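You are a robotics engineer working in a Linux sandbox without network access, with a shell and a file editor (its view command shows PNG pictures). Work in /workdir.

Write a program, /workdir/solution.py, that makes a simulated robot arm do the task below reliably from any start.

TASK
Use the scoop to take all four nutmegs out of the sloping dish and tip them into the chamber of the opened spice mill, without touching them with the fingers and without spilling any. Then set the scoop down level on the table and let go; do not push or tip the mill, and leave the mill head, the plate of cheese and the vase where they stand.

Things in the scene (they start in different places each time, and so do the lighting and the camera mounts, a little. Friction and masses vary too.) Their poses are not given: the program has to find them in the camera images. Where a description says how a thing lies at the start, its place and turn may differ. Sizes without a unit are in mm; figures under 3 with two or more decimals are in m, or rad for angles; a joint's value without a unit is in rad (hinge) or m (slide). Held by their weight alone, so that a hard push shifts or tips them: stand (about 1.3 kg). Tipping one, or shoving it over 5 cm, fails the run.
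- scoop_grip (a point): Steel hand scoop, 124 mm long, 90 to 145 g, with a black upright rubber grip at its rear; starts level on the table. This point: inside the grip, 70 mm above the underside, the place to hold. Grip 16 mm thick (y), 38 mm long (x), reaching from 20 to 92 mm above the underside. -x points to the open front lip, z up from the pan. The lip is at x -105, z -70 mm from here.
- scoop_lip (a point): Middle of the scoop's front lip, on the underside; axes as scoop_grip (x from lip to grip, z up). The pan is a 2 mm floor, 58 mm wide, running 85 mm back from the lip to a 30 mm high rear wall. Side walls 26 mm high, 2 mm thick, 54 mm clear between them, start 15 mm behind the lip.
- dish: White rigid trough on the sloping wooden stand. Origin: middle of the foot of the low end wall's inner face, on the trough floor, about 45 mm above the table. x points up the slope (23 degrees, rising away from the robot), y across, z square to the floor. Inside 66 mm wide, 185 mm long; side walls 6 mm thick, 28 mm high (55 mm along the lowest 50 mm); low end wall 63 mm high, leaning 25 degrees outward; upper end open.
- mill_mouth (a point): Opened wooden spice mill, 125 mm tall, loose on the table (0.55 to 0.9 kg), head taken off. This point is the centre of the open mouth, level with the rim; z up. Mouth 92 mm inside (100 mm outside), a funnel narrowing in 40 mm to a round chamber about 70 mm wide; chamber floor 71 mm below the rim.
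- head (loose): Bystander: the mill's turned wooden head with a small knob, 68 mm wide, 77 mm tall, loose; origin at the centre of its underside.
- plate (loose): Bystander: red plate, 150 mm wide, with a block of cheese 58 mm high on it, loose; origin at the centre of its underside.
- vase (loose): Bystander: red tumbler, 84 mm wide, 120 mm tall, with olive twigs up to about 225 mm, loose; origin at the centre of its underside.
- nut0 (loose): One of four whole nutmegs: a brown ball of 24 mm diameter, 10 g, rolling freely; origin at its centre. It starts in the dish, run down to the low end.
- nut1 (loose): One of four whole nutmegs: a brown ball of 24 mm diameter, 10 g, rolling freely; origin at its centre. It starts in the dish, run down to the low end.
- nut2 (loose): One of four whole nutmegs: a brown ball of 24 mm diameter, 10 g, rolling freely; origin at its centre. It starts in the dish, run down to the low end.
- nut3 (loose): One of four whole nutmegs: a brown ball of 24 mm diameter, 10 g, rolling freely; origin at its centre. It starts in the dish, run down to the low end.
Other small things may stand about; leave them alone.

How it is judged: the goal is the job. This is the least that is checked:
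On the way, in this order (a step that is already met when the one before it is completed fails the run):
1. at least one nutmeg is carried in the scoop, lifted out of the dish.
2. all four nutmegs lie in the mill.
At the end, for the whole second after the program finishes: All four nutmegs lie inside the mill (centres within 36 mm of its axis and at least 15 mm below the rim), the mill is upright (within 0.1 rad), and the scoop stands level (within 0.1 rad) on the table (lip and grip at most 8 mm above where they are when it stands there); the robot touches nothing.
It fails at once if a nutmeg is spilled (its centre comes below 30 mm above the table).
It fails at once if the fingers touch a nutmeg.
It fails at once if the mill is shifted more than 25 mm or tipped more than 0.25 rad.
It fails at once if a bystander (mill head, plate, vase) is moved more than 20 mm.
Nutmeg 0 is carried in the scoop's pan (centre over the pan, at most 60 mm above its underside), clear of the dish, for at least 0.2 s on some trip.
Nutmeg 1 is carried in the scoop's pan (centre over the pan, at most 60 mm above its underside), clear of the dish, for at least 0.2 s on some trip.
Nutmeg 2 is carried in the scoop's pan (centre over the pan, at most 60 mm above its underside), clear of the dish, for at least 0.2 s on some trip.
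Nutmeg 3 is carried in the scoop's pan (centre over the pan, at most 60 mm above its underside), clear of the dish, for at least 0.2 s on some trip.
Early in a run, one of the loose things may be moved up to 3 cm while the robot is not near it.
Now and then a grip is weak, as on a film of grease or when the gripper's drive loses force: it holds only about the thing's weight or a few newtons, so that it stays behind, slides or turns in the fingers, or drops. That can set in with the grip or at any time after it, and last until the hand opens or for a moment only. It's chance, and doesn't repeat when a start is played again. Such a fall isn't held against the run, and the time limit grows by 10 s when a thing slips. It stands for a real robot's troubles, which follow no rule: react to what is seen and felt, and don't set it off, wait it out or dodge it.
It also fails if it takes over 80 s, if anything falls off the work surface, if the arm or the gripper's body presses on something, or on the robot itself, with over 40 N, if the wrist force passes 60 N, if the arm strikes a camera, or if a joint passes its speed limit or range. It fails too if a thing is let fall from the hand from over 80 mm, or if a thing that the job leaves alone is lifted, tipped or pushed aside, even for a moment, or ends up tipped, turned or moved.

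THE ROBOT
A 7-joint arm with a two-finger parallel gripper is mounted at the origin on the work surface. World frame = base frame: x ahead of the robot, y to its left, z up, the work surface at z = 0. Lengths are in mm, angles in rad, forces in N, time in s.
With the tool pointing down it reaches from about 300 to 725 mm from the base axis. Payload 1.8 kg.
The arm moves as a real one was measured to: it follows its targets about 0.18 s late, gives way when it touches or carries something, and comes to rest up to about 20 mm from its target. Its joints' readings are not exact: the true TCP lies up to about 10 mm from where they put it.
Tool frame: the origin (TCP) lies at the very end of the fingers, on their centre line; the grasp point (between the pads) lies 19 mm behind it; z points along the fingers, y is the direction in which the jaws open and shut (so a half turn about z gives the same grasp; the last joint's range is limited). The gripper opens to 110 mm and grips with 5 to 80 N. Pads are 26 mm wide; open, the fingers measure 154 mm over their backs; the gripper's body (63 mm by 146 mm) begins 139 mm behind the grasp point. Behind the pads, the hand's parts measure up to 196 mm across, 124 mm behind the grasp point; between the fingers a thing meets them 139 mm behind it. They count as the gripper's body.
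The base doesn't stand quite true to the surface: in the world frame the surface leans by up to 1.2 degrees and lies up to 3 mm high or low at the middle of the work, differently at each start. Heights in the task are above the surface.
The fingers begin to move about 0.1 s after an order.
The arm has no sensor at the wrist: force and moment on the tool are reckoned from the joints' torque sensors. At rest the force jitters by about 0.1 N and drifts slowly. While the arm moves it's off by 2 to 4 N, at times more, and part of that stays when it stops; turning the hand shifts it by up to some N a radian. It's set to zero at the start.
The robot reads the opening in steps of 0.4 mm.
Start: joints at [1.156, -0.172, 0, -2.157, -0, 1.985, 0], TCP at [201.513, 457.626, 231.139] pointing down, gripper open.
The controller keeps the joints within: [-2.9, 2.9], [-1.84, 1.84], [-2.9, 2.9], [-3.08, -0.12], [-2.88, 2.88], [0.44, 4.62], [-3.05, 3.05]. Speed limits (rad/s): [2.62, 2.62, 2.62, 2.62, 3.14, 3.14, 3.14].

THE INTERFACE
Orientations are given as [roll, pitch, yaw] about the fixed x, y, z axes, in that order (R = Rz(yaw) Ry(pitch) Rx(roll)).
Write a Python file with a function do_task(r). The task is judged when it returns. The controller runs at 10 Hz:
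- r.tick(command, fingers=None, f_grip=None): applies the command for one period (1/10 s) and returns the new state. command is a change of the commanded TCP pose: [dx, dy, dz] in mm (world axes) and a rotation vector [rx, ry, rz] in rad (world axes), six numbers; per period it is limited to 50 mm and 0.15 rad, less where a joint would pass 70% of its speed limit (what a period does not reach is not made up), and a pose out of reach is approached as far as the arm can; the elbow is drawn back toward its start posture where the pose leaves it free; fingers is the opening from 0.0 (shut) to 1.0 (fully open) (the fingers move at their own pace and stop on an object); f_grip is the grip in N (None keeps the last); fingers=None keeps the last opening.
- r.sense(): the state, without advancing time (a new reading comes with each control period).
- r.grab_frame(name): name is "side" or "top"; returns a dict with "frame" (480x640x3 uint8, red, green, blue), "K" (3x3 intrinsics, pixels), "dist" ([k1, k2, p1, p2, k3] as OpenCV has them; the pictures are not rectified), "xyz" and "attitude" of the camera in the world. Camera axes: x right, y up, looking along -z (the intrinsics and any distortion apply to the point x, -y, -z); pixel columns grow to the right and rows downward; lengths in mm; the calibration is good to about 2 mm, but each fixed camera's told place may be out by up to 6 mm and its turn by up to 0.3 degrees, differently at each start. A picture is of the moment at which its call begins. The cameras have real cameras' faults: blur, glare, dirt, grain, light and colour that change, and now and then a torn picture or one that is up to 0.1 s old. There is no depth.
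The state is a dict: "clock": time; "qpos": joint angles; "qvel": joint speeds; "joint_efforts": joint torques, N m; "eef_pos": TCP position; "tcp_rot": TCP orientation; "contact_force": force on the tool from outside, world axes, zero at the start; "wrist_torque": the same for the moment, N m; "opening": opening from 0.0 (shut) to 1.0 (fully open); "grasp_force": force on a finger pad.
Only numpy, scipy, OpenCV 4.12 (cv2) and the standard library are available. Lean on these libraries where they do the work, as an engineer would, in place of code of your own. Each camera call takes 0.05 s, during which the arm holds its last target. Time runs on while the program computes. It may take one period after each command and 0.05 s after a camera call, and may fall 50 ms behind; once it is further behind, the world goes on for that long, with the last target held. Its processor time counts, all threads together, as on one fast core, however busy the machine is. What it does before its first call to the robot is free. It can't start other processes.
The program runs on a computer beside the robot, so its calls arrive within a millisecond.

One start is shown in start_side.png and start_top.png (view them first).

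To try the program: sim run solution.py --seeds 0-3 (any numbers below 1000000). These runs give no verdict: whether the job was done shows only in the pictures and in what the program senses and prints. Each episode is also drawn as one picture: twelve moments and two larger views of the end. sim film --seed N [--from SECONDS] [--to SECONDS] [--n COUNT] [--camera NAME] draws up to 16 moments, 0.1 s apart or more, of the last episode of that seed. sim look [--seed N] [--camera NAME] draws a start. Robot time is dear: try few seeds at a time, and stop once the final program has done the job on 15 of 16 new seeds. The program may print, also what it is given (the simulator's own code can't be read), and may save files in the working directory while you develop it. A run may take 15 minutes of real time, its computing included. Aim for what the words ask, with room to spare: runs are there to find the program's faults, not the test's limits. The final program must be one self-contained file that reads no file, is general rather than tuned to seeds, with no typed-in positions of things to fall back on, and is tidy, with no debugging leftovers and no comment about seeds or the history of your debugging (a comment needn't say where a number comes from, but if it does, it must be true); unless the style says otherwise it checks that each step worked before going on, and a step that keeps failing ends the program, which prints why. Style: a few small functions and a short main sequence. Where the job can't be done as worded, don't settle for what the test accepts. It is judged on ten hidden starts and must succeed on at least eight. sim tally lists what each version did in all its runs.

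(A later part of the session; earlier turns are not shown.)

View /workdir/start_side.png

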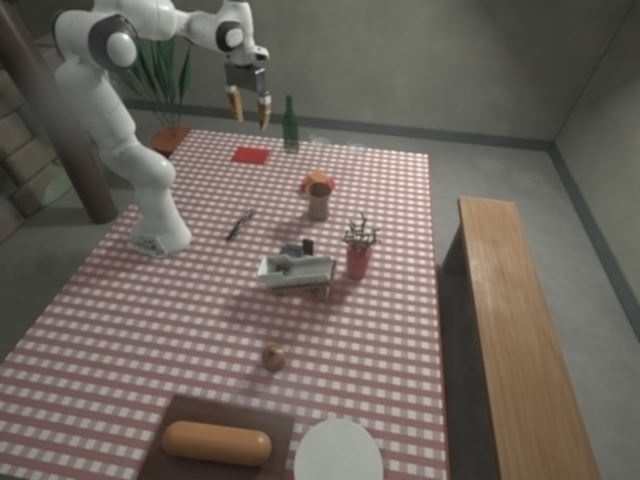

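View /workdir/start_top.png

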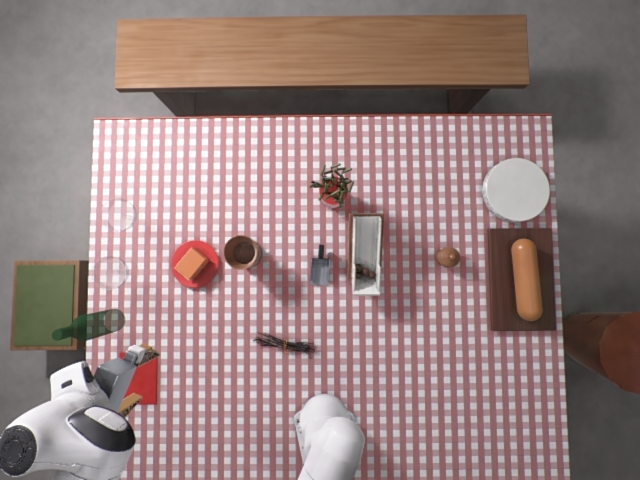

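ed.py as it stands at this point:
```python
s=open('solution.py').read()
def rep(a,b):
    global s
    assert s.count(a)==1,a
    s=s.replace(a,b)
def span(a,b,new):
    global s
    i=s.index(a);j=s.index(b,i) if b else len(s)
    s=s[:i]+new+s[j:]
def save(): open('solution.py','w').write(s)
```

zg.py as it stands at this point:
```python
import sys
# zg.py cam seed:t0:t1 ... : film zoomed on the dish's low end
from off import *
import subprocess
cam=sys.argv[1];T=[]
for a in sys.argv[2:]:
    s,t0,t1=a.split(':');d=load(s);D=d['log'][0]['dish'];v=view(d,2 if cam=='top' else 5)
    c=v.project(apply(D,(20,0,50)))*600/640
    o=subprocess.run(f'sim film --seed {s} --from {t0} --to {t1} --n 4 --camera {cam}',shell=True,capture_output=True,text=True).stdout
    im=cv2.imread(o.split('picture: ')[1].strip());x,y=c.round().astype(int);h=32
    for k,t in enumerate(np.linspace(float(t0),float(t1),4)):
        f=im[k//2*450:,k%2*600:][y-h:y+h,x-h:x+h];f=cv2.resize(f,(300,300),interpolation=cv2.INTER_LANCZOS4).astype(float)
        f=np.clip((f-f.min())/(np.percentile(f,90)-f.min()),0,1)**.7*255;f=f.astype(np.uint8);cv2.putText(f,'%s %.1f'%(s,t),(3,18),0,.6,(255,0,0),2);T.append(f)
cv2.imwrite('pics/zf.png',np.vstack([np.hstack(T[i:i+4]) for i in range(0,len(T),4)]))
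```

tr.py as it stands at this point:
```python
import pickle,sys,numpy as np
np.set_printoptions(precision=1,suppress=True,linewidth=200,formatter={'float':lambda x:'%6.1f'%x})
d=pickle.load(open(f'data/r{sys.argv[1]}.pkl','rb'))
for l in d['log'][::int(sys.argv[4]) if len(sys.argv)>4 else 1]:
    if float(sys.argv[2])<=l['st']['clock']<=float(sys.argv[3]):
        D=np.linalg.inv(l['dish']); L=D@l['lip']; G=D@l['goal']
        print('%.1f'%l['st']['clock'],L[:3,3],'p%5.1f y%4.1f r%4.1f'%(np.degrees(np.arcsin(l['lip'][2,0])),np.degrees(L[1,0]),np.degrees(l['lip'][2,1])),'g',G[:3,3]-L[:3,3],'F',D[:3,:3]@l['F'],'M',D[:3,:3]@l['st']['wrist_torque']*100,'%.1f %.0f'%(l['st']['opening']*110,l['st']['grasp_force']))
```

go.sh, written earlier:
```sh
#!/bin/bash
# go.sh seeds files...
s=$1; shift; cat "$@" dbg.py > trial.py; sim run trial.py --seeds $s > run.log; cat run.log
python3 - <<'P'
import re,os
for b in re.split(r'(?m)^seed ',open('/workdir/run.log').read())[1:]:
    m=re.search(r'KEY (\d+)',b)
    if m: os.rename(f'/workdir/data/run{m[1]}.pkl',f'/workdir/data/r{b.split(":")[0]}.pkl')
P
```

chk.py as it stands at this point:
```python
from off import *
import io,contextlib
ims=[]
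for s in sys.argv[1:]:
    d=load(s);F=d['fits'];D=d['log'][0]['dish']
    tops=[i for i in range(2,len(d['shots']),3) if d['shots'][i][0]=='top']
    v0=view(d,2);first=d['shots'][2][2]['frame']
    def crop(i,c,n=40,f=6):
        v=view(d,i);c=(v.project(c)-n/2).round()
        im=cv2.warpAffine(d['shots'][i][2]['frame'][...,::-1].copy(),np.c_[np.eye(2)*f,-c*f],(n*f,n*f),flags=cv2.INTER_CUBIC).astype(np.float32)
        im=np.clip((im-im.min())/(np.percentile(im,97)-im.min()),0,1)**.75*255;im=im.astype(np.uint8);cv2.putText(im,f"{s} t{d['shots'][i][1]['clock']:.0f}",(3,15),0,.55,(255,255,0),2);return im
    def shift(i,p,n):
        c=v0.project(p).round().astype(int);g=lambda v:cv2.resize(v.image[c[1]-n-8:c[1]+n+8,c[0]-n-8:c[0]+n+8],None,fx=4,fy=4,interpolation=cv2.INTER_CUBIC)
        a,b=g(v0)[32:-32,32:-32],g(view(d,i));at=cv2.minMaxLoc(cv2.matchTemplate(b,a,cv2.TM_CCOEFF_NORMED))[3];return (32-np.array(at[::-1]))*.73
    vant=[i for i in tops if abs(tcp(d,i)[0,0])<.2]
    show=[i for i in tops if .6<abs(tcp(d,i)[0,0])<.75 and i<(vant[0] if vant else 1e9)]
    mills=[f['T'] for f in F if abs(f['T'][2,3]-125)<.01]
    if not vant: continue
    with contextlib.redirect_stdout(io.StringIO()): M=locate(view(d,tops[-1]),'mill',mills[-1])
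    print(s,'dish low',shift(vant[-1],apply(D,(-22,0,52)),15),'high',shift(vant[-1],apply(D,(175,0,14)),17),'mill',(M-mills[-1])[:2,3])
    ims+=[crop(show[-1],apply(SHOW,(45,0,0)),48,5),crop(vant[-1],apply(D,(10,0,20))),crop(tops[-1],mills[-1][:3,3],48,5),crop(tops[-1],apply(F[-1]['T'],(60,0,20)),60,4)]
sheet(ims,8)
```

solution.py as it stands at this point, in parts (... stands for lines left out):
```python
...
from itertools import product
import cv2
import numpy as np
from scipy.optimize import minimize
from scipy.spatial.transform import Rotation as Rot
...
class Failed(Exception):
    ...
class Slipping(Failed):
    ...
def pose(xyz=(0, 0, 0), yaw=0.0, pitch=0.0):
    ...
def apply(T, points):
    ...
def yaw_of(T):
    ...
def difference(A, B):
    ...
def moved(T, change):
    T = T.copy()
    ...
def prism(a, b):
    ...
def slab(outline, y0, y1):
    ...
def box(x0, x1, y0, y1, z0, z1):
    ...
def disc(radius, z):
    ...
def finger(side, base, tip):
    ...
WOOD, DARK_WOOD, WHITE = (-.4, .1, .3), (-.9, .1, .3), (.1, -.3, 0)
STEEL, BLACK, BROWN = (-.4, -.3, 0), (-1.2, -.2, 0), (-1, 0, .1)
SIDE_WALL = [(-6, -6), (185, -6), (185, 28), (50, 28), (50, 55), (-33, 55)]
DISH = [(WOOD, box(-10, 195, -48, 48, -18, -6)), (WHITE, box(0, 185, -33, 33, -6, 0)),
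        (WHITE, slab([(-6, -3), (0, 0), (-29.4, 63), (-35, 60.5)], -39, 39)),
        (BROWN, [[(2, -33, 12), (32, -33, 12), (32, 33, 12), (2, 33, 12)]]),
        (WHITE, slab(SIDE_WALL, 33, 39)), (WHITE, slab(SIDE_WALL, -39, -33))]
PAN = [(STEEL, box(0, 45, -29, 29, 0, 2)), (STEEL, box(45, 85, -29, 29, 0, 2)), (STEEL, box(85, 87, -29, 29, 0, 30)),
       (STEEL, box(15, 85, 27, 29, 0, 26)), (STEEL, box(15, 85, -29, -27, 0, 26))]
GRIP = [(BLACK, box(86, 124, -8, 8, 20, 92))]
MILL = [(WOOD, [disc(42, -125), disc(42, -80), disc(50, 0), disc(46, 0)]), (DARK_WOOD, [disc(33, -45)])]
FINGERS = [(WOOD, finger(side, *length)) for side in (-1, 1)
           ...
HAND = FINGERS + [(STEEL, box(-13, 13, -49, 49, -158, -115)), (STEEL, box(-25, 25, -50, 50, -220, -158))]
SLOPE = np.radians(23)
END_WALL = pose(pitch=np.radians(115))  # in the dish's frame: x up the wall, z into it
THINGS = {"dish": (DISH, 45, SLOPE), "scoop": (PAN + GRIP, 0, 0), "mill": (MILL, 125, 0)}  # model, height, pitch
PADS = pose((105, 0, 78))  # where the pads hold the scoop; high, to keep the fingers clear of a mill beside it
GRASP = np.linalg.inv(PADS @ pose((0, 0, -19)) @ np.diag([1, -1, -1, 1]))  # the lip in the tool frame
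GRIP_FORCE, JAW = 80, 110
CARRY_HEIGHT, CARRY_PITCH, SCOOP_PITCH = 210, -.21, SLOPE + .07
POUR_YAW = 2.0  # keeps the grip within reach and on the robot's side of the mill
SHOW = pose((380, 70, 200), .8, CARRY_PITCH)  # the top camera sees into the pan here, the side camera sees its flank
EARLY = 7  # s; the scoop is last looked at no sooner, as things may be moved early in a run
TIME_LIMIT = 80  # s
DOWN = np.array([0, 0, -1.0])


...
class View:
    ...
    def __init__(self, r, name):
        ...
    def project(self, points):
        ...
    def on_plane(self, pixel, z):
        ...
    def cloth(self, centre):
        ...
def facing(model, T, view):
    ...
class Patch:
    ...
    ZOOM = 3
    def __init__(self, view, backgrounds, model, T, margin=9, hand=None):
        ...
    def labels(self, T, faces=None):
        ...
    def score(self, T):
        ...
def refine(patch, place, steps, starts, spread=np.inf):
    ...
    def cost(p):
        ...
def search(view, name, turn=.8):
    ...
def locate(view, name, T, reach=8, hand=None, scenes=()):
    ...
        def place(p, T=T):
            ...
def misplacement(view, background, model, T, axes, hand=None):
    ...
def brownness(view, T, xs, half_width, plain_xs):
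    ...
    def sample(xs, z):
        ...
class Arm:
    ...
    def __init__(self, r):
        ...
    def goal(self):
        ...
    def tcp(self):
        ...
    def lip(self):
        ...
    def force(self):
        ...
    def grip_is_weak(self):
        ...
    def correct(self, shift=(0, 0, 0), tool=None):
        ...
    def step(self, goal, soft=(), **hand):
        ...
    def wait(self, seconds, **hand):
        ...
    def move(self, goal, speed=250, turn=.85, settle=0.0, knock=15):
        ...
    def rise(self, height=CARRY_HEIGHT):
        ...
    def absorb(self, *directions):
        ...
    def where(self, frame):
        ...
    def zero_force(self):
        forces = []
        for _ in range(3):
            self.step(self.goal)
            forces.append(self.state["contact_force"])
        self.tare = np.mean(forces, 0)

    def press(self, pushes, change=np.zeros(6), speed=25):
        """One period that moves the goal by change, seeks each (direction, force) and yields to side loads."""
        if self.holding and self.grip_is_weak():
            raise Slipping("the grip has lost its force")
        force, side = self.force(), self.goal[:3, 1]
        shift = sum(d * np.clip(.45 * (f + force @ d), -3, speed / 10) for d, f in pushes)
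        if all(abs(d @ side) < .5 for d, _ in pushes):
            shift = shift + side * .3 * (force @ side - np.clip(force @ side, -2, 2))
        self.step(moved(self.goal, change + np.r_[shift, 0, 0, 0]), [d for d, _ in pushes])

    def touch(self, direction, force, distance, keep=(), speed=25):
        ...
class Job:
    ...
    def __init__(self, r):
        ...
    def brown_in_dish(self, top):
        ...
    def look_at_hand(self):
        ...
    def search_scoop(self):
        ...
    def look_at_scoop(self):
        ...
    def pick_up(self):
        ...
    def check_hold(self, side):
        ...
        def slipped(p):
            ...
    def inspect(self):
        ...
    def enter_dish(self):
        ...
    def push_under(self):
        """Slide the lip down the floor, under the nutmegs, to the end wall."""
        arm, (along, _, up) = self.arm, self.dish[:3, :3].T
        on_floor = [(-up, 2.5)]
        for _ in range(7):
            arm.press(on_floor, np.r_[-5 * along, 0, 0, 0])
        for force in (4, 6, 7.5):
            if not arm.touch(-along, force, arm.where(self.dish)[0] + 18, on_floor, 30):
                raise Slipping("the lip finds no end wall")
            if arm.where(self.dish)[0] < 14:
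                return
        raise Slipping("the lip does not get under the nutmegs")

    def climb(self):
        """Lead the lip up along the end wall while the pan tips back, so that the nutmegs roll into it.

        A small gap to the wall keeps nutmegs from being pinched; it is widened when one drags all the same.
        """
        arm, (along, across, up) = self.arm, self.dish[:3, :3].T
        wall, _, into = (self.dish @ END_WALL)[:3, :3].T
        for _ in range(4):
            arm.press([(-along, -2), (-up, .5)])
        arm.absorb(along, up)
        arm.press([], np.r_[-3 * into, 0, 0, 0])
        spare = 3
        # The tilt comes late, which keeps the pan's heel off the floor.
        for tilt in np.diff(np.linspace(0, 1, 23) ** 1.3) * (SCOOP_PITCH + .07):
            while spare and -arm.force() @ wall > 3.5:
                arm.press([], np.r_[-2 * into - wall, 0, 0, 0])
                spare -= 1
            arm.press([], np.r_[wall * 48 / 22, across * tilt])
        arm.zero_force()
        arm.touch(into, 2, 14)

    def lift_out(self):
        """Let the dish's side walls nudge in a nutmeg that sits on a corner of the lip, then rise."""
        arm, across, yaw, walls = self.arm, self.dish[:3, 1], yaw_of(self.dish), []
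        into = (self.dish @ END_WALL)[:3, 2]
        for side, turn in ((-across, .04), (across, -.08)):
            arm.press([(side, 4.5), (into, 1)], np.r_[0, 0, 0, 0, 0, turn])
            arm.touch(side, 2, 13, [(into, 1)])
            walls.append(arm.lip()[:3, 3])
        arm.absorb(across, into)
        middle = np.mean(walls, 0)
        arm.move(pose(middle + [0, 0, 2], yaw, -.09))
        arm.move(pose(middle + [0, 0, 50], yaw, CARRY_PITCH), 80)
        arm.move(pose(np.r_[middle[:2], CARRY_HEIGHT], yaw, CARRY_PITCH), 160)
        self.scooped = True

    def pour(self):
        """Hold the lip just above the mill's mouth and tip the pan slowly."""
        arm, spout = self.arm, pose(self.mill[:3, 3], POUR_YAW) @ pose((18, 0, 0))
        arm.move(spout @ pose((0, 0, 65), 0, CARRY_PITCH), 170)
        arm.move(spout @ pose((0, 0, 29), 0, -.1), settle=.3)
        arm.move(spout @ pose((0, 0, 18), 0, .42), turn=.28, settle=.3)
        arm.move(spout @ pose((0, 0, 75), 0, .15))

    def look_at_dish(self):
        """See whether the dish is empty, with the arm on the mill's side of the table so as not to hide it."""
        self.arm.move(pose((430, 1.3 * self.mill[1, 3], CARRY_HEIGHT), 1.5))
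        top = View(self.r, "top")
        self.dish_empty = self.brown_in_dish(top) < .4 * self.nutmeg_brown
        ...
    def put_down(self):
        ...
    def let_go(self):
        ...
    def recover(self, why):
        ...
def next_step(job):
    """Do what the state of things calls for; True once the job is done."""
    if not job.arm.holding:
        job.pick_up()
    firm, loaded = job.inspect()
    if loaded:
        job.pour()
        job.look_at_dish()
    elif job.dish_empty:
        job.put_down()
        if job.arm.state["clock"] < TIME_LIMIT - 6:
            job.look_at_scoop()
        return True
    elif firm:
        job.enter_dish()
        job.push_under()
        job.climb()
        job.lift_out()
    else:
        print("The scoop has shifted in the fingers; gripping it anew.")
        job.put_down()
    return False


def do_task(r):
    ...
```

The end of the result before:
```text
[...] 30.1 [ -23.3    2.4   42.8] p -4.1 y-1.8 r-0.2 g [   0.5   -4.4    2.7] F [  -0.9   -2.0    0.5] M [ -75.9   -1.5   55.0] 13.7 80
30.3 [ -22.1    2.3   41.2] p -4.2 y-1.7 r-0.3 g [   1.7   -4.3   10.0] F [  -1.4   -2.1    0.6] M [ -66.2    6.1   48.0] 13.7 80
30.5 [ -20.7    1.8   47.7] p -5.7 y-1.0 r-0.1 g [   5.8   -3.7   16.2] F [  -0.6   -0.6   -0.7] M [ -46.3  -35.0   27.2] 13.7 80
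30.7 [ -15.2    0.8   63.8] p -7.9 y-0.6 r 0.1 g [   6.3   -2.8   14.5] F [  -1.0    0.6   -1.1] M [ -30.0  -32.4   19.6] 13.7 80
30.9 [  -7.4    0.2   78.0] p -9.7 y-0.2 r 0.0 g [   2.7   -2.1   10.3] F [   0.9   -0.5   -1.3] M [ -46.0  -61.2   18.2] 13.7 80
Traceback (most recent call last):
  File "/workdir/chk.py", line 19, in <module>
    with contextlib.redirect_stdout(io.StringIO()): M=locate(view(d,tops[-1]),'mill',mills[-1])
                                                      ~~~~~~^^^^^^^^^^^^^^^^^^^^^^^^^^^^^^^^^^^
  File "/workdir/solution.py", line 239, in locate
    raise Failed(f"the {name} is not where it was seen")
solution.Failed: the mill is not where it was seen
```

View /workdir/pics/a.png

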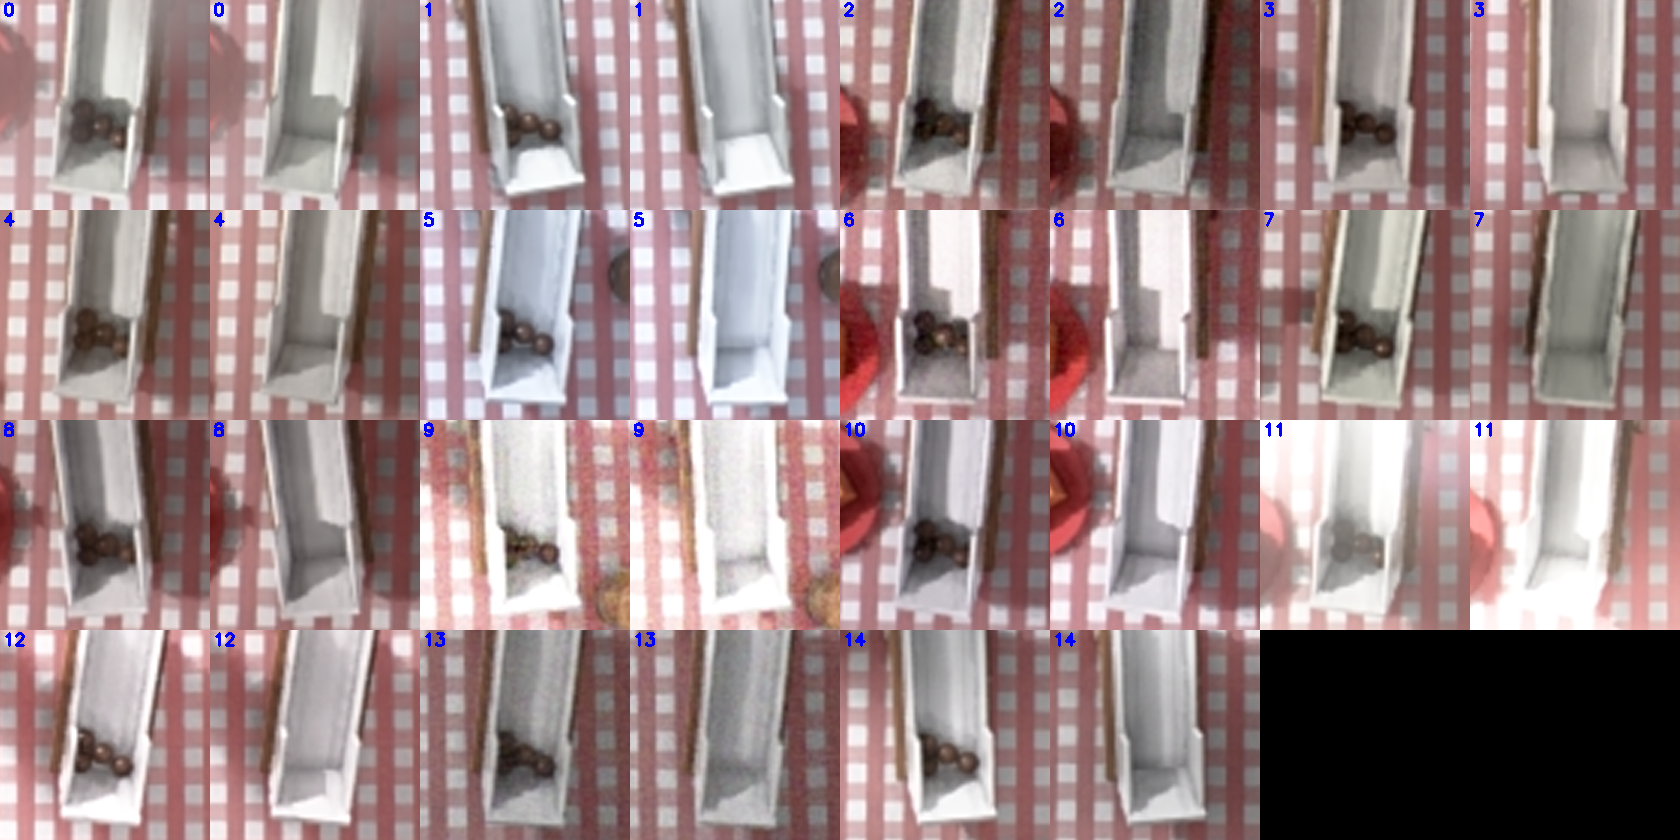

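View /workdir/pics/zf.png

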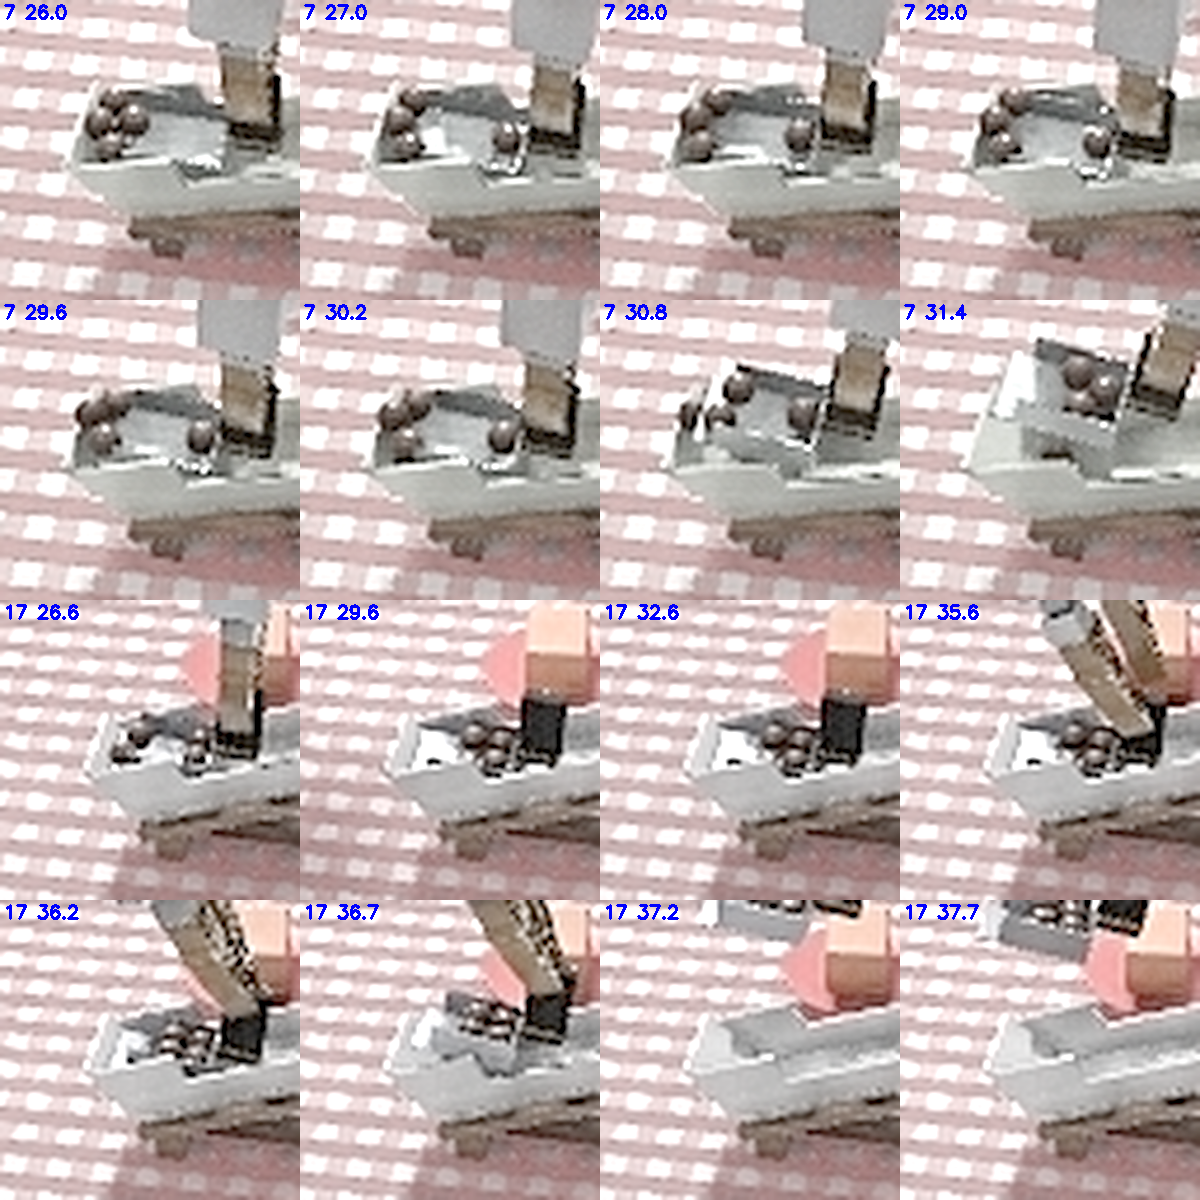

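```bash
cd /workdir && python3 - <<'E'
from ed import *
span("    def climb(self):","    def pour(self)",'''    def climb(self):
        """Lead the lip up along the end wall while the pan tips back, so that the nutmegs roll into it.

        A small gap to the wall keeps nutmegs from being pinched; it is widened when one drags all the same.
        """
        arm, (along, across, up) = self.arm, self.dish[:3, :3].T
        wall, _, into = (self.dish @ END_WALL)[:3, :3].T
        for _ in range(4):
            arm.press([(-along, -2), (-up, .5)])
        arm.absorb(along, up)
        gap = 3
        arm.press([], -gap * into)
        # The tilt comes late, which keeps the pan's heel off the floor.
        for tilt in np.diff(np.linspace(0, 1, 23) ** 1.3) * (SCOOP_PITCH + .07):
            while gap < WIDE_GAP and -arm.force() @ wall > 3.5:
                arm.press([], -2 * into - wall)
                gap += 2
            arm.press([], wall * 48 / 22, across * tilt)
        arm.press([], (gap - WIDE_GAP) * into)

    def gather(self):
        """Bring in the nutmegs that stay at the lip, then rise out of the dish.

        The wide gap lets three that lean on each other fall apart. The side walls nudge in those on the
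        lip's corners, and closing the gap takes in those that lie against the end wall.
        """
        arm, across, into, yaw = self.arm, self.dish[:3, 1], (self.dish @ END_WALL)[:3, 2], yaw_of(self.dish)
        arm.zero_force()
        walls = []
        for side, turn in ((-across, .04), (across, -.08)):
            arm.press([(side, 4.5)], turn=-turn * DOWN)
            arm.touch(side, 2, 13)
            walls.append(arm.lip()[:3, 3])
        arm.absorb(across)
        middle = arm.goal[:3, 3] + (walls[0] - walls[1]) @ across / 2 * across + WIDE_GAP * into
        arm.move(pose(middle, yaw, -.08))
        for _ in range(8):
            arm.press([(into, 3)])
        arm.absorb(into)
        arm.move(pose(middle + [0, 0, 50], yaw, CARRY_PITCH), 80)
        arm.move(pose(np.r_[middle[:2], CARRY_HEIGHT], yaw, CARRY_PITCH), 180)
        self.scooped = True

''')
rep("job.lift_out()","job.gather()")
span("    def press(self","    def touch",'''    def press(self, pushes, shift=(0, 0, 0), turn=(0, 0, 0), speed=25):
        """One period that shifts and turns the goal, seeks each (direction, force) and yields to side loads."""
        if self.holding and self.grip_is_weak():
            raise Slipping("the grip has lost its force")
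        force, side = self.force(), self.goal[:3, 1]
        shift = np.array(shift) + sum(d * np.clip(.45 * (f + force @ d), -3, speed / 10) for d, f in pushes)
        if all(abs(d @ side) < .5 for d, _ in pushes):
            shift = shift + side * .3 * (force @ side - np.clip(force @ side, -2, 2))
        self.step(moved(self.goal, np.r_[shift, turn]), [d for d, _ in pushes])

''')
rep("np.r_[-5 * along, 0, 0, 0]","-5 * along")
rep("POUR_YAW = 2.0","WIDE_GAP = 9  # between lip and end wall; too narrow for a nutmeg to fall through\nPOUR_YAW = 2.0")
save()
E
sed -i 's/lift_out/gather/' dbg.py
python3 - <<'E'
s=open('chk.py').read()
s=s.replace("    with contextlib.redirect_stdout(io.StringIO()): M=locate(view(d,tops[-1]),'mill',mills[-1])","    try: M=locate(view(d,tops[-1]),'mill',mills[-1])\n    except Failed: M=mills[-1]*np.nan")
open('chk.py','w').write(s)
E
for s in 7 4 8; do ./go.sh $s solution.py | grep -v drawn; done; python3 zg.py side 7:26:27.5 7:28:29.5 7:30:31.5 4:26.5:29.5 4:30:31.5;  python3 tr.py 7 26 32 2
```

View /workdir/pics/zf.png

```text
seed 7: ran (50.28 s, 0.88 s of it while the program computed)
  peaks (forces smoothed over 0.04 s; joint_speed as a share of its limit): {'wrist_N': 6.16, 'joint_speed': 0.52}
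  printed:
       pick_up 12.2 [-45.9 135.2 112.8]
       inspect 13.8 [-37.4 216.7 186. ]
       enter_dish 20.0 [68.4  0.1  0.8]
       push_under 23.8 [ 1.  -1.8  0.9]
       climb 26.6 [-15.9  -1.7  42.7]
       gather 31.9 [ 30.   -3.4 146.7]
       inspect 33.4 [-48.  202.8 188.4]
       pour 39.2 [ 99.3 394.1 105.6]
       inspect 41.5 [-41.5 217.3 183.5]
       put_down 47.4 [-40.6 135.6 128. ]
    Done: the dish and the pan are empty, and the scoop is set down.
    KEY 413366 end 48.9
1 run
seed 4: ran (51.35 s, 0.75 s of it while the program computed)
  peaks (forces smoothed over 0.04 s; joint_speed as a share of its limit): {'wrist_N': 7.23, 'joint_speed': 0.53}
  printed:
       pick_up 12.2 [  50.5 -199.7   71.3]
       inspect 13.3 [ -18.4 -133.4  174.7]
       enter_dish 19.5 [68.7 -0.  -2.6]
       push_under 23.3 [ 2.2  0.2 -1.4]
       climb 26.1 [-13.1  -0.1  42.1]
       gather 32.2 [ 30.6  -1.4 144.9]
       inspect 33.8 [ -23.6 -136.1  177.8]
       pour 40.0 [ 151.  -389.9   87.8]
       inspect 42.9 [ -15.7 -133.8  172.5]
       put_down 48.5 [  56.2 -200.5   86.8]
    Done: the dish and the pan are empty, and the scoop is set down.
    KEY 444035 end 50.0
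1 run
seed 8: ran (52.26 s, 0.86 s of it while the program computed)
  peaks (forces smoothed over 0.04 s; joint_speed as a share of its limit): {'wrist_N': 5.51, 'joint_speed': 0.48}
  printed:
       pick_up 12.3 [  11.8 -151.2   92.5]
       inspect 14.1 [  21.1 -114.5  160.3]
       enter_dish 20.1 [69.1  0.8 -0.3]
       push_under 23.8 [-2.8  1.4  1.1]
       climb 26.6 [-19.8   0.9  43.3]
       gather 32.1 [ 26.3   0.7 147.2]
       inspect 33.4 [  13.9 -122.2  160.1]
       pour 39.9 [ 202.9 -425.5   63.8]
       inspect 43.0 [  23.4 -117.   157.2]
       put_down 49.3 [  12.8 -156.1  104.8]
    Done: the dish and the pan are empty, and the scoop is set down.
    KEY 468824 end 50.9
1 run
26.2 [ -11.9   -0.9   35.5] p  4.9 y 0.1 r 0.1 g [  -1.8   -0.1    4.2] F [  -0.4    0.3    0.3] M [ -17.3   23.8   11.4] 13.7 80
26.4 [ -14.0   -1.6   39.1] p  1.4 y 0.0 r 0.2 g [  -1.5    0.6    4.6] F [   1.7    0.4    0.7] M [ -11.0  -19.5   -0.8] 13.7 80
26.6 [ -15.9   -1.7   42.7] p -2.1 y 0.0 r 0.2 g [   4.9    0.7    5.5] F [   1.2   -0.2   -1.0] M [ -26.3  -25.1    3.1] 13.7 80
26.8 [  -9.8   -1.4   42.6] p -3.6 y-0.0 r 0.2 g [  -1.2    0.4    5.6] F [   1.8    0.1   -1.4] M [ -22.1  -41.7    0.4] 13.7 80
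27.0 [  -8.4   -2.0   44.6] p -4.2 y-0.0 r 0.1 g [  -2.6   -0.8    3.6] F [  -0.8   -0.0    0.0] M [ -26.6  -38.6    3.5] 13.7 80
27.2 [  -7.7   -2.5   45.3] p -4.3 y 0.4 r-0.2 g [  -3.3   -4.4    2.9] F [  -0.8    0.7    1.0] M [ -14.2  -30.8    0.1] 13.7 80
27.4 [  -7.8   -3.8   45.4] p -4.3 y 0.8 r-0.2 g [  -3.2   -6.9    2.8] F [  -0.2   -0.0    0.2] M [ -26.0  -43.0   -1.1] 13.7 80
27.6 [  -7.7   -6.7   45.9] p -4.2 y 1.3 r-0.1 g [  -3.3   -7.9    2.3] F [  -1.6    3.0   -0.6] M [  66.7  -41.2  -76.6] 13.7 80
27.8 [  -7.8   -7.2   46.1] p -4.2 y 1.6 r-0.1 g [  -3.2   -8.5    2.1] F [  -0.5    2.7   -0.7] M [  57.8  -68.3  -72.9] 13.7 80
28.0 [  -8.0   -8.0   47.3] p -4.1 y 1.2 r-0.0 g [  -3.0   -2.7    0.9] F [   0.5    3.1   -0.2] M [  70.9  -92.2  -81.8] 13.7 80
28.2 [  -8.3   -7.7   48.5] p -3.9 y-0.1 r 0.2 g [  -2.7    2.0   -0.3] F [   0.6    2.4    1.0] M [  53.3  -88.8  -60.7] 13.7 80
28.4 [ -10.6   -5.9   49.2] p -4.1 y-1.0 r 0.1 g [  -0.3    4.9   -1.0] F [   0.0   -0.1    0.9] M [ -26.8  -50.1    1.8] 13.7 80
28.6 [ -13.2   -4.2   49.0] p -4.3 y-1.7 r 0.1 g [   2.2    6.9   -0.8] F [  -0.2    0.7    1.3] M [ -17.5  -42.9   -0.0] 13.7 80
28.8 [ -12.8   -2.3   49.2] p -4.3 y-2.2 r 0.1 g [   1.8    9.6   -1.0] F [  -1.0    0.5    0.6] M [ -21.4  -29.4    3.7] 13.7 80
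29.0 [ -11.2    1.9   49.6] p -4.2 y-1.9 r 0.0 g [   0.3    9.8   -1.4] F [  -1.0   -1.5    0.4] M [ -81.5  -41.5   50.5] 13.7 80
29.2 [ -11.2    2.0   49.8] p -4.2 y-1.8 r-0.2 g [   0.2   12.3   -1.6] F [   0.1   -2.1   -0.2] M [ -98.3  -70.0   61.4] 13.7 80
29.4 [ -11.4    2.2   49.8] p -4.2 y-1.9 r-0.2 g [  -5.6   -3.6   -4.4] F [   1.1   -2.7    0.3] M [-110.4  -84.8   71.3] 13.7 80
29.6 [ -15.6    2.1   48.7] p -4.6 y-1.8 r-0.3 g [  -4.2   -4.7   -4.6] F [   0.7   -2.1    1.4] M [ -92.7  -69.5   64.8] 13.7 80
29.8 [ -20.5    1.6   47.0] p -4.9 y-1.3 r-0.2 g [  -1.2   -4.4   -3.9] F [  -0.7   -1.3    1.4] M [ -56.4  -43.9   29.6] 13.7 80
30.0 [ -23.4    1.0   45.1] p -5.0 y-0.7 r-0.1 g [  -1.1   -3.7   -3.1] F [   1.2   -0.7    3.7] M [ -48.3  -25.3   13.9] 13.7 80
30.2 [ -22.6    0.2   43.6] p -4.7 y-0.4 r-0.2 g [  -2.3   -3.0   -1.9] F [   0.6    1.1    4.2] M [   8.0  -30.7  -13.5] 13.7 80
30.4 [ -22.7    0.1   43.7] p -4.5 y-0.3 r-0.2 g [   1.2   -2.9    0.8] F [   0.8    1.2    3.1] M [   8.7  -51.3  -20.3] 13.7 80
30.6 [ -22.6   -0.0   43.7] p -4.5 y-0.3 r-0.2 g [   6.2   -2.7   11.5] F [  -0.1    1.7    2.9] M [  20.9  -39.4  -25.0] 13.7 80
30.8 [ -24.3   -0.1   51.8] p -5.6 y-0.0 r 0.0 g [  15.3   -2.6   18.8] F [  -3.2   -1.2   -0.6] M [ -72.9  -29.9   37.6] 13.7 80
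31.0 [ -18.0   -0.8   74.4] p -8.5 y-0.0 r 0.4 g [  15.5   -1.9   10.0] F [  -2.1    0.0    0.9] M [ -27.0  -31.7    7.6] 13.7 80
31.2 [  -4.5   -2.8   86.9] p-10.3 y 0.2 r 0.5 g [   4.9    0.2    3.5] F [   0.2   -0.5    0.6] M [ -36.4  -68.5    3.8] 13.7 80
31.4 [   0.4   -3.6   85.7] p-11.5 y 0.6 r 0.3 g [   6.3    0.9   19.6] F [  -1.0    0.2    0.7] M [ -21.1  -71.7    5.7] 13.7 80
31.6 [   4.6   -2.2   99.7] p-12.7 y 0.7 r 0.4 g [  15.1   -0.4   36.2] F [  -2.2    0.5   -0.5] M [ -20.9  -61.2    5.1] 13.7 80
31.8 [  22.2   -3.2  129.8] p-12.1 y 0.6 r 0.2 g [   8.3    0.6   31.6] F [  -0.8   -0.1   -0.8] M [ -34.0  -73.9    7.9] 13.7 80
32.0 [  34.0   -3.0  161.1] p-11.3 y 0.4 r 0.1 g [  -3.0    4.0    4.7] F [  -0.2    0.2    2.2] M [ -22.6  -59.8    4.1] 13.7 80
```

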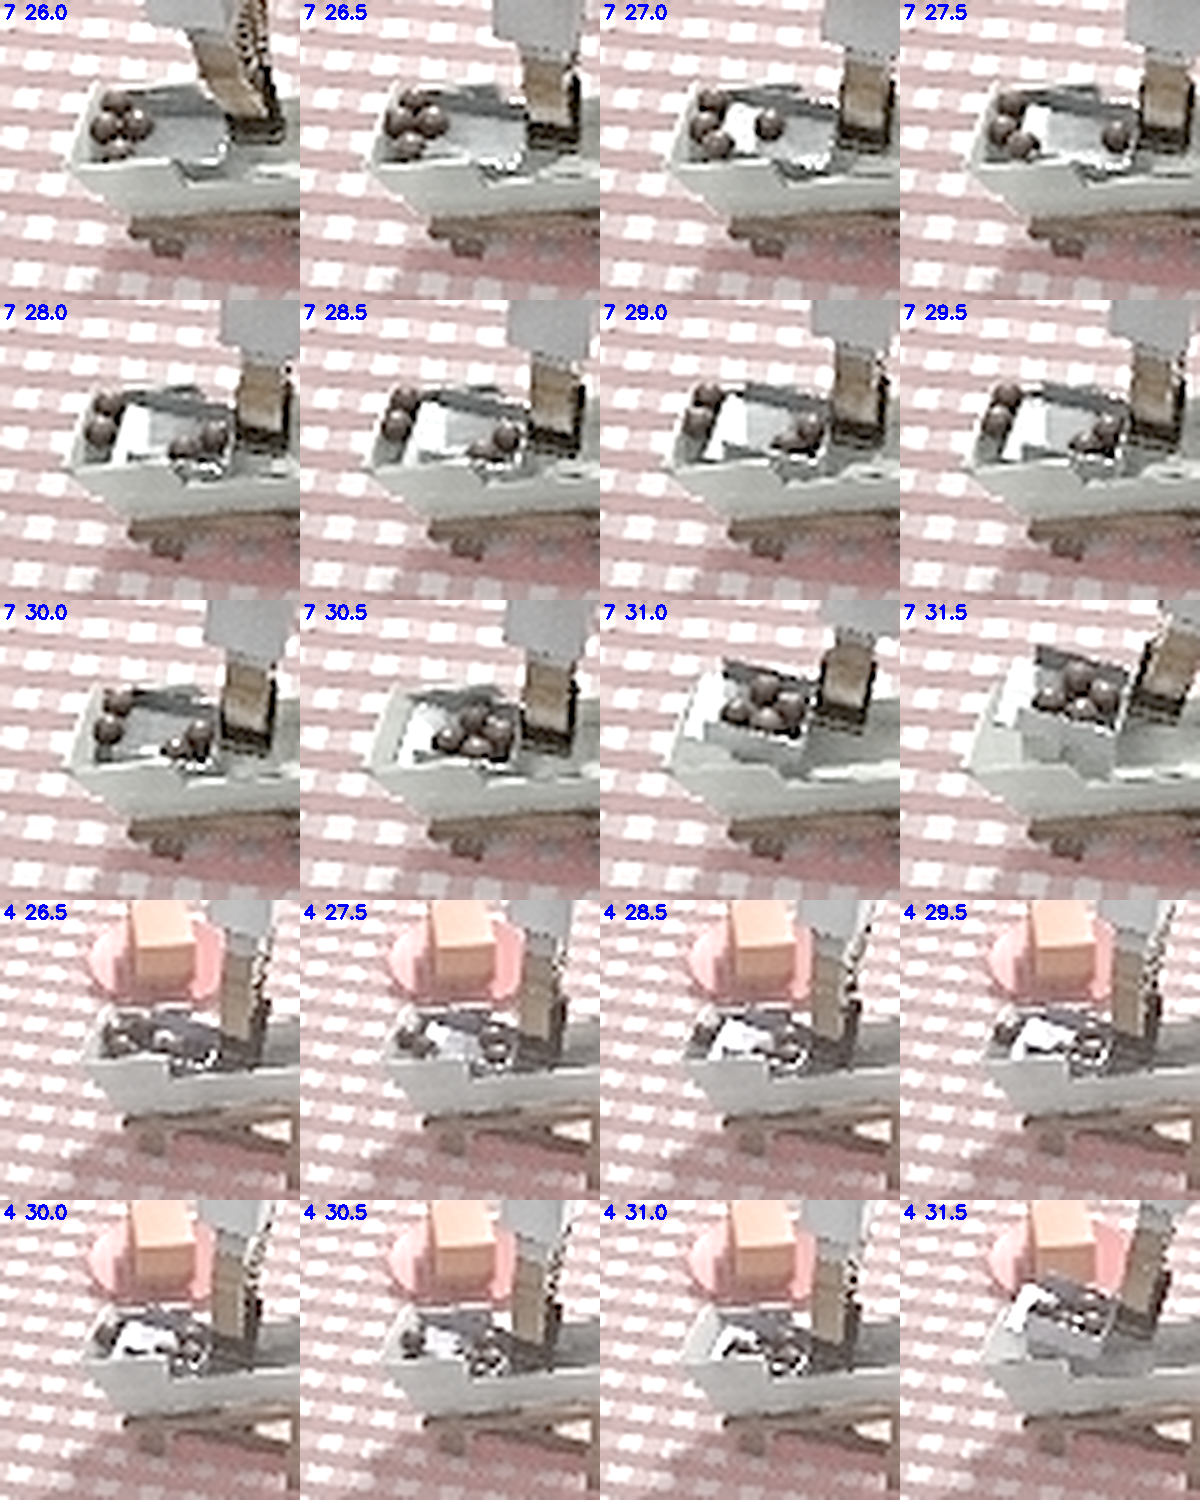

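```bash
cd /workdir && python3 - <<'E'
from ed import *
rep("        wall, _, into = (self.dish @ END_WALL)[:3, :3].T\n","        wall = (self.dish @ END_WALL)[:3, 0]\n")
rep("gap = 3\n        arm.press([], -gap * into)","gap = 4\n        arm.press([], gap * along)")
rep("arm.press([], -2 * into - wall)","arm.press([], 2 * along)")
rep("wall * 48 / 22","wall * 49 / 22")
rep("(gap - WIDE_GAP) * into","(WIDE_GAP - gap) * along")
rep("WIDE_GAP = 9 ","WIDE_GAP = 10 ")
rep('''        arm, across, into, yaw = self.arm, self.dish[:3, 1], (self.dish @ END_WALL)[:3, 2], yaw_of(self.dish)
''','''        arm, (along, across, _) = self.arm, self.dish[:3, :3].T
        into, yaw = (self.dish @ END_WALL)[:3, 2], yaw_of(self.dish)
''')
rep("across + WIDE_GAP * into","across - WIDE_GAP * along")
rep("walls.append(arm.lip()[:3, 3])","walls.append(arm.lip()[:3, 3] @ across)")
rep("(walls[0] - walls[1]) @ across / 2 * across","(walls[0] - walls[1]) / 2 * across")
rep("turn=-turn * DOWN","turn=(0, 0, turn)")
save()
E
sed -n 372,650p solution.py; md5sum solution.py; sim run solution.py --seeds 100-103
```

```text

# ---------------------------------------------------------------- the job

class Job:
    """The steps of the job, and what is known about the scene."""

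    def __init__(self, r):
        self.r, self.arm = r, Arm(r)
        top = View(r, "top")
        self.top_scene, self.side_scene = top.image, View(r, "side").image
        self.dish = locate(top, "dish", search(top, "dish"))
        self.scoop, self.mill = search(top, "scoop"), search(top, "mill", 0)
        self.home, self.parking, self.opening = self.arm.goal, None, 1.0
        self.nutmeg_brown = max(self.brown_in_dish(top), .15)  # glare can pale the nutmegs for a while
        self.dish_empty = self.scooped = False
        self.asides = np.sign(self.dish[1, 3]) * np.array([1, 6, -4, 11, -9])

    def brown_in_dish(self, top):
        return brownness(top, self.dish, (-12, 40), 21, (70, 150))

    def look_at_hand(self):
        """Tie the arm to the top camera where it now stands; the hand must be tilted to show the fingers."""
        top = View(self.r, "top")
        grip = [(colour, [apply(GRASP, f) for f in part]) for colour, part in GRIP if self.arm.holding]
        self.arm.correct(misplacement(top, self.top_scene, grip + FINGERS, self.arm.tcp(), (0, 1)))
        return top

    def search_scoop(self):
        """Get the arm out of the picture and find the scoop, on the table or lying in the dish."""
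        self.arm.move(self.home, 300)
        top = View(self.r, "top")
        self.scoop = search(top, "scoop", np.pi)
        x, y, _ = apply(np.linalg.inv(self.dish), top.on_plane(top.project(apply(self.scoop, (60, 0, 0))), 100))
        if 0 < x < 185 and abs(y) < 33:
            self.scoop = self.dish @ pose((32, 0, 0))

    def look_at_scoop(self):
        """Fix the scoop's pose from close by, with the fingers in the same picture."""
        arm, (x, y, z) = self.arm, apply(self.scoop, PADS[:3, 3])
        arm.wait(.1, fingers=16 / JAW)
        arm.move(pose((max(x - 115, 385), y + 100, z + 75), 0, .55), settle=.3)
        arm.wait(EARLY - arm.state["clock"])
        scenes = [self.top_scene] if z > 100 else []
        top = self.look_at_hand()
        self.scoop = locate(top, "scoop", self.scoop, 32, arm.tcp(), scenes)

    def pick_up(self):
        """Grip the scoop from above and lift it."""
        arm = self.arm
        self.look_at_scoop()
        # Beside the mill, the finger on its side goes down the middle of the gap between rim and grip.
        away = (self.scoop @ PADS - self.mill)[:3, 3] * [1, 1, 0]
        slack = np.linalg.norm(away) - 90
        away, near = away / np.linalg.norm(away), np.clip(slack / 2, 5, 27)
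        far = max(near, 15)
        self.opening, grasp = (16 + near + far) / JAW, pose(away * (far - near) / 2) @ self.scoop
        arm.wait(.1, fingers=self.opening)
        arm.move(grasp @ pose((0, 0, 100)))
        arm.move(grasp @ pose((0, 0, 52)), settle=.4)
        arm.move(grasp, 55, settle=.3, knock=6)
        arm.wait(.7, fingers=0, f_grip=GRIP_FORCE)
        if arm.grip_is_weak():
            print("The grip is weak; closing the fingers anew.")
            arm.wait(.6, fingers=self.opening)
            arm.wait(.7, fingers=0)
        if not 10 < arm.state["opening"] * JAW < 20 or arm.grip_is_weak():
            raise Failed("the fingers did not close firmly on the grip")
        if self.parking is None:
            self.parking = pose(away * max(0, 45 - slack)) @ self.scoop
        arm.holding = True
        arm.move(pose((0, 0, 150)) @ grasp)

    def check_hold(self, side):
        """Whether the scoop is held as it was gripped, and how far it has turned lip down, from the side view."""
        arm, hand = self.arm, self.arm.tcp()
        side.eye -= misplacement(side, self.side_scene, HAND, hand, (0, 2))

        def slipped(p):
            return PADS @ pose((p[0], 0, p[1]), 0, p[2]) @ np.linalg.inv(PADS)

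        gripped = hand @ GRASP
        patch = Patch(side, [self.side_scene, side.cloth(SHOW[:3, 3])], PAN + GRIP, gripped, 20, hand)
        starts = product((-12, 0, 12), range(-24, 9, 8), np.arange(-.45, 1, .15))
        slip, _ = refine(patch, lambda p: gripped @ slipped(p), [3, 3, .05], starts, [6, 12, .3])
        x, _, z = slipped(slip)[:3, 3]
        firm = abs(x) < 19 and abs(z) < 22 and abs(slip[2]) < .28 and not arm.grip_is_weak()
        if not firm:
            arm.correct(tool=GRASP @ slipped(slip))
        return firm, slip[2]

    def inspect(self):
        """Show the scoop to the cameras: is it still held firmly, and is there something to pour?"""
        arm = self.arm
        arm.correct(tool=GRASP)
        arm.move(SHOW, settle=.2)
        side, top, hand = View(self.r, "side"), View(self.r, "top"), arm.tcp()
        firm, droop = self.check_hold(side)
        scooped, self.scooped = self.scooped, False
        if droop > .35:
            return False, False
        arm.correct(misplacement(top, self.top_scene, PAN + GRIP, arm.lip(), (0, 1), hand))
        return firm, scooped or brownness(top, arm.lip(), (45, 80), 15, (6, 30)) > .55 * self.nutmeg_brown

    def enter_dish(self):
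        """Lower the lip onto the dish's floor above the nutmegs; if it lands on a side wall, try a little aside."""
        arm, dish = self.arm, self.dish
        arm.move(pose(np.r_[apply(dish, (-20, 0, 0))[:2], 165], yaw_of(dish), SCOOP_PITCH), settle=.3)
        self.mill = locate(self.look_at_hand(), "mill", self.mill, 32)
        for aside in self.asides:
            arm.move(pose(apply(dish, (70, aside, 45)), yaw_of(dish), SCOOP_PITCH), 130, settle=.1)
            arm.zero_force()
            if not arm.touch(-dish[:3, 2], 3, 60):
                raise Slipping("the lip finds no floor")
            if arm.where(dish)[2] < 17:
                self.asides += aside - self.asides[0]
                return
            arm.absorb(dish[:3, 2])
        raise Failed("the scoop does not go into the dish")

    def push_under(self):
        """Slide the lip down the floor, under the nutmegs, to the end wall."""
        arm, (along, _, up) = self.arm, self.dish[:3, :3].T
        on_floor = [(-up, 2.5)]
        for _ in range(7):
            arm.press(on_floor, -5 * along)
        for force in (4, 6, 7.5):
            if not arm.touch(-along, force, arm.where(self.dish)[0] + 18, on_floor, 30):
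                raise Slipping("the lip finds no end wall")
            if arm.where(self.dish)[0] < 14:
                return
        raise Slipping("the lip does not get under the nutmegs")

    def climb(self):
        """Lead the lip up along the end wall while the pan tips back, so that the nutmegs roll into it.

        A small gap to the wall keeps nutmegs from being pinched; it is widened when one drags all the same.
        """
        arm, (along, across, up) = self.arm, self.dish[:3, :3].T
        wall = (self.dish @ END_WALL)[:3, 0]
        for _ in range(4):
            arm.press([(-along, -2), (-up, .5)])
        arm.absorb(along, up)
        gap = 4
        arm.press([], gap * along)
        # The tilt comes late, which keeps the pan's heel off the floor.
        for tilt in np.diff(np.linspace(0, 1, 23) ** 1.3) * (SCOOP_PITCH + .07):
            while gap < WIDE_GAP and -arm.force() @ wall > 3.5:
                arm.press([], 2 * along)
                gap += 2
            arm.press([], wall * 49 / 22, across * tilt)
        arm.press([], (WIDE_GAP - gap) * along)

    def gather(self):
        """Bring in the nutmegs that stay at the lip, then rise out of the dish.

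        The wide gap lets three that lean on each other fall apart. The side walls nudge in those on the
        lip's corners, and closing the gap takes in those that lie against the end wall.
        """
        arm, (along, across, _) = self.arm, self.dish[:3, :3].T
        into, yaw = (self.dish @ END_WALL)[:3, 2], yaw_of(self.dish)
        arm.zero_force()
        walls = []
        for side, turn in ((-across, .04), (across, -.08)):
            arm.press([(side, 4.5)], turn=(0, 0, turn))
            arm.touch(side, 2, 13)
            walls.append(arm.lip()[:3, 3] @ across)
        arm.absorb(across)
        middle = arm.goal[:3, 3] + (walls[0] - walls[1]) / 2 * across - WIDE_GAP * along
        arm.move(pose(middle, yaw, -.08))
        for _ in range(8):
            arm.press([(into, 3)])
        arm.absorb(into)
        arm.move(pose(middle + [0, 0, 50], yaw, CARRY_PITCH), 80)
        arm.move(pose(np.r_[middle[:2], CARRY_HEIGHT], yaw, CARRY_PITCH), 180)
        self.scooped = True

    def pour(self):
        """Hold the lip just above the mill's mouth and tip the pan slowly."""
        arm, spout = self.arm, pose(self.mill[:3, 3], POUR_YAW) @ pose((18, 0, 0))
        arm.move(spout @ pose((0, 0, 65), 0, CARRY_PITCH), 170)
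        arm.move(spout @ pose((0, 0, 29), 0, -.1), settle=.3)
        arm.move(spout @ pose((0, 0, 18), 0, .42), turn=.28, settle=.3)
        arm.move(spout @ pose((0, 0, 75), 0, .15))

    def look_at_dish(self):
        """See whether the dish is empty, with the arm on the mill's side of the table so as not to hide it."""
        self.arm.move(pose((430, 1.3 * self.mill[1, 3], CARRY_HEIGHT), 1.5))
        top = View(self.r, "top")
        self.dish_empty = self.brown_in_dish(top) < .4 * self.nutmeg_brown
        if not self.dish_empty:
            self.dish = locate(top, "dish", self.dish)

    def put_down(self):
        """Set the scoop down where it stood. One that hangs lip down is let turn flat in a loosened grip."""
        arm, sag = self.arm, (np.linalg.inv(GRASP) @ self.arm.tool)[2, 3]
        arm.correct(tool=GRASP)
        arm.move(pose((0, 0, 170)) @ self.parking)
        arm.move(pose((0, 0, 15 - min(sag, 0))) @ self.parking)
        arm.zero_force()
        arm.holding = False
        arm.touch(DOWN, 2.5, arm.lip()[2, 3] + 15, speed=18)
        if sag < -18:
            arm.wait(.2, f_grip=5)
            arm.touch(DOWN, 4, arm.lip()[2, 3] + 5)
        if abs(arm.lip()[2, 3]) > 14:
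            raise Failed("the scoop did not meet the table")
        self.let_go()
        self.scoop = self.parking

    def let_go(self):
        self.arm.holding = False
        self.arm.wait(.5, fingers=min(self.opening, 50 / JAW), f_grip=GRIP_FORCE)
        self.arm.rise(160)

    def recover(self, why):
        """Get clear after a failed step and look again at what may have changed."""
        if self.arm.holding and not isinstance(why, Slipping):
            self.arm.rise()
            self.look_at_dish()
        else:
            self.let_go()
            self.search_scoop()


def next_step(job):
    """Do what the state of things calls for; True once the job is done."""
    if not job.arm.holding:
        job.pick_up()
    firm, loaded = job.inspect()
    if loaded:
        job.pour()
        job.look_at_dish()
    elif job.dish_empty:
        job.put_down()
        if job.arm.state["clock"] < TIME_LIMIT - 6:
            job.look_at_scoop()
        return True
    elif firm:
        job.enter_dish()
        job.push_under()
        job.climb()
        job.gather()
    else:
        print("The scoop has shifted in the fingers; gripping it anew.")
        job.put_down()
    return False


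def do_task(r):
    try:
        job, failures = Job(r), 0
        for _ in range(10):
            try:
                if next_step(job):
                    print("Done: the dish and the pan are empty, and the scoop is set down.")
                    return
            except Failed as why:
                failures += 1
                if failures > 3:
                    raise
                print("Trying again:", why)
                job.recover(why)
        print("Stopped: the job makes no headway")
    except Failed as why:
        print("Stopped:", why)
dfb894dabc539d24fa2ae342b789f8e2  solution.py
seed 100: ran (51.65 s, 0.65 s of it while the program computed)
  peaks (forces smoothed over 0.04 s; joint_speed as a share of its limit): {'wrist_N': 6.59, 'joint_speed': 0.48}
  printed:
    Done: the dish and the pan are empty, and the scoop is set down.
seed 101: ran (49.28 s, 0.78 s of it while the program computed)
  peaks (forces smoothed over 0.04 s; joint_speed as a share of its limit): {'wrist_N': 7.26, 'joint_speed': 0.46}
  printed:
    Done: the dish and the pan are empty, and the scoop is set down.
seed 102: ran (49.7 s, 0.7 s of it while the program computed)
  peaks (forces smoothed over 0.04 s; joint_speed as a share of its limit): {'wrist_N': 5.48, 'joint_speed': 0.45}
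  printed:
    Done: the dish and the pan are empty, and the scoop is set down.
seed 103: ran (50.97 s, 0.67 s of it while the program computed)
  peaks (forces smoothed over 0.04 s; joint_speed as a share of its limit): {'wrist_N': 7.7, 'joint_speed': 0.42}
  printed:
    Done: the dish and the pan are empty, and the scoop is set down.
seed 100 drawn, picture: /workdir/pics/film_84_100.png
seed 101 drawn, picture: /workdir/pics/film_84_101.png
seed 102 drawn, picture: /workdir/pics/film_84_102.png
seed 103 drawn, picture: /workdir/pics/film_84_103.png
4 run
```

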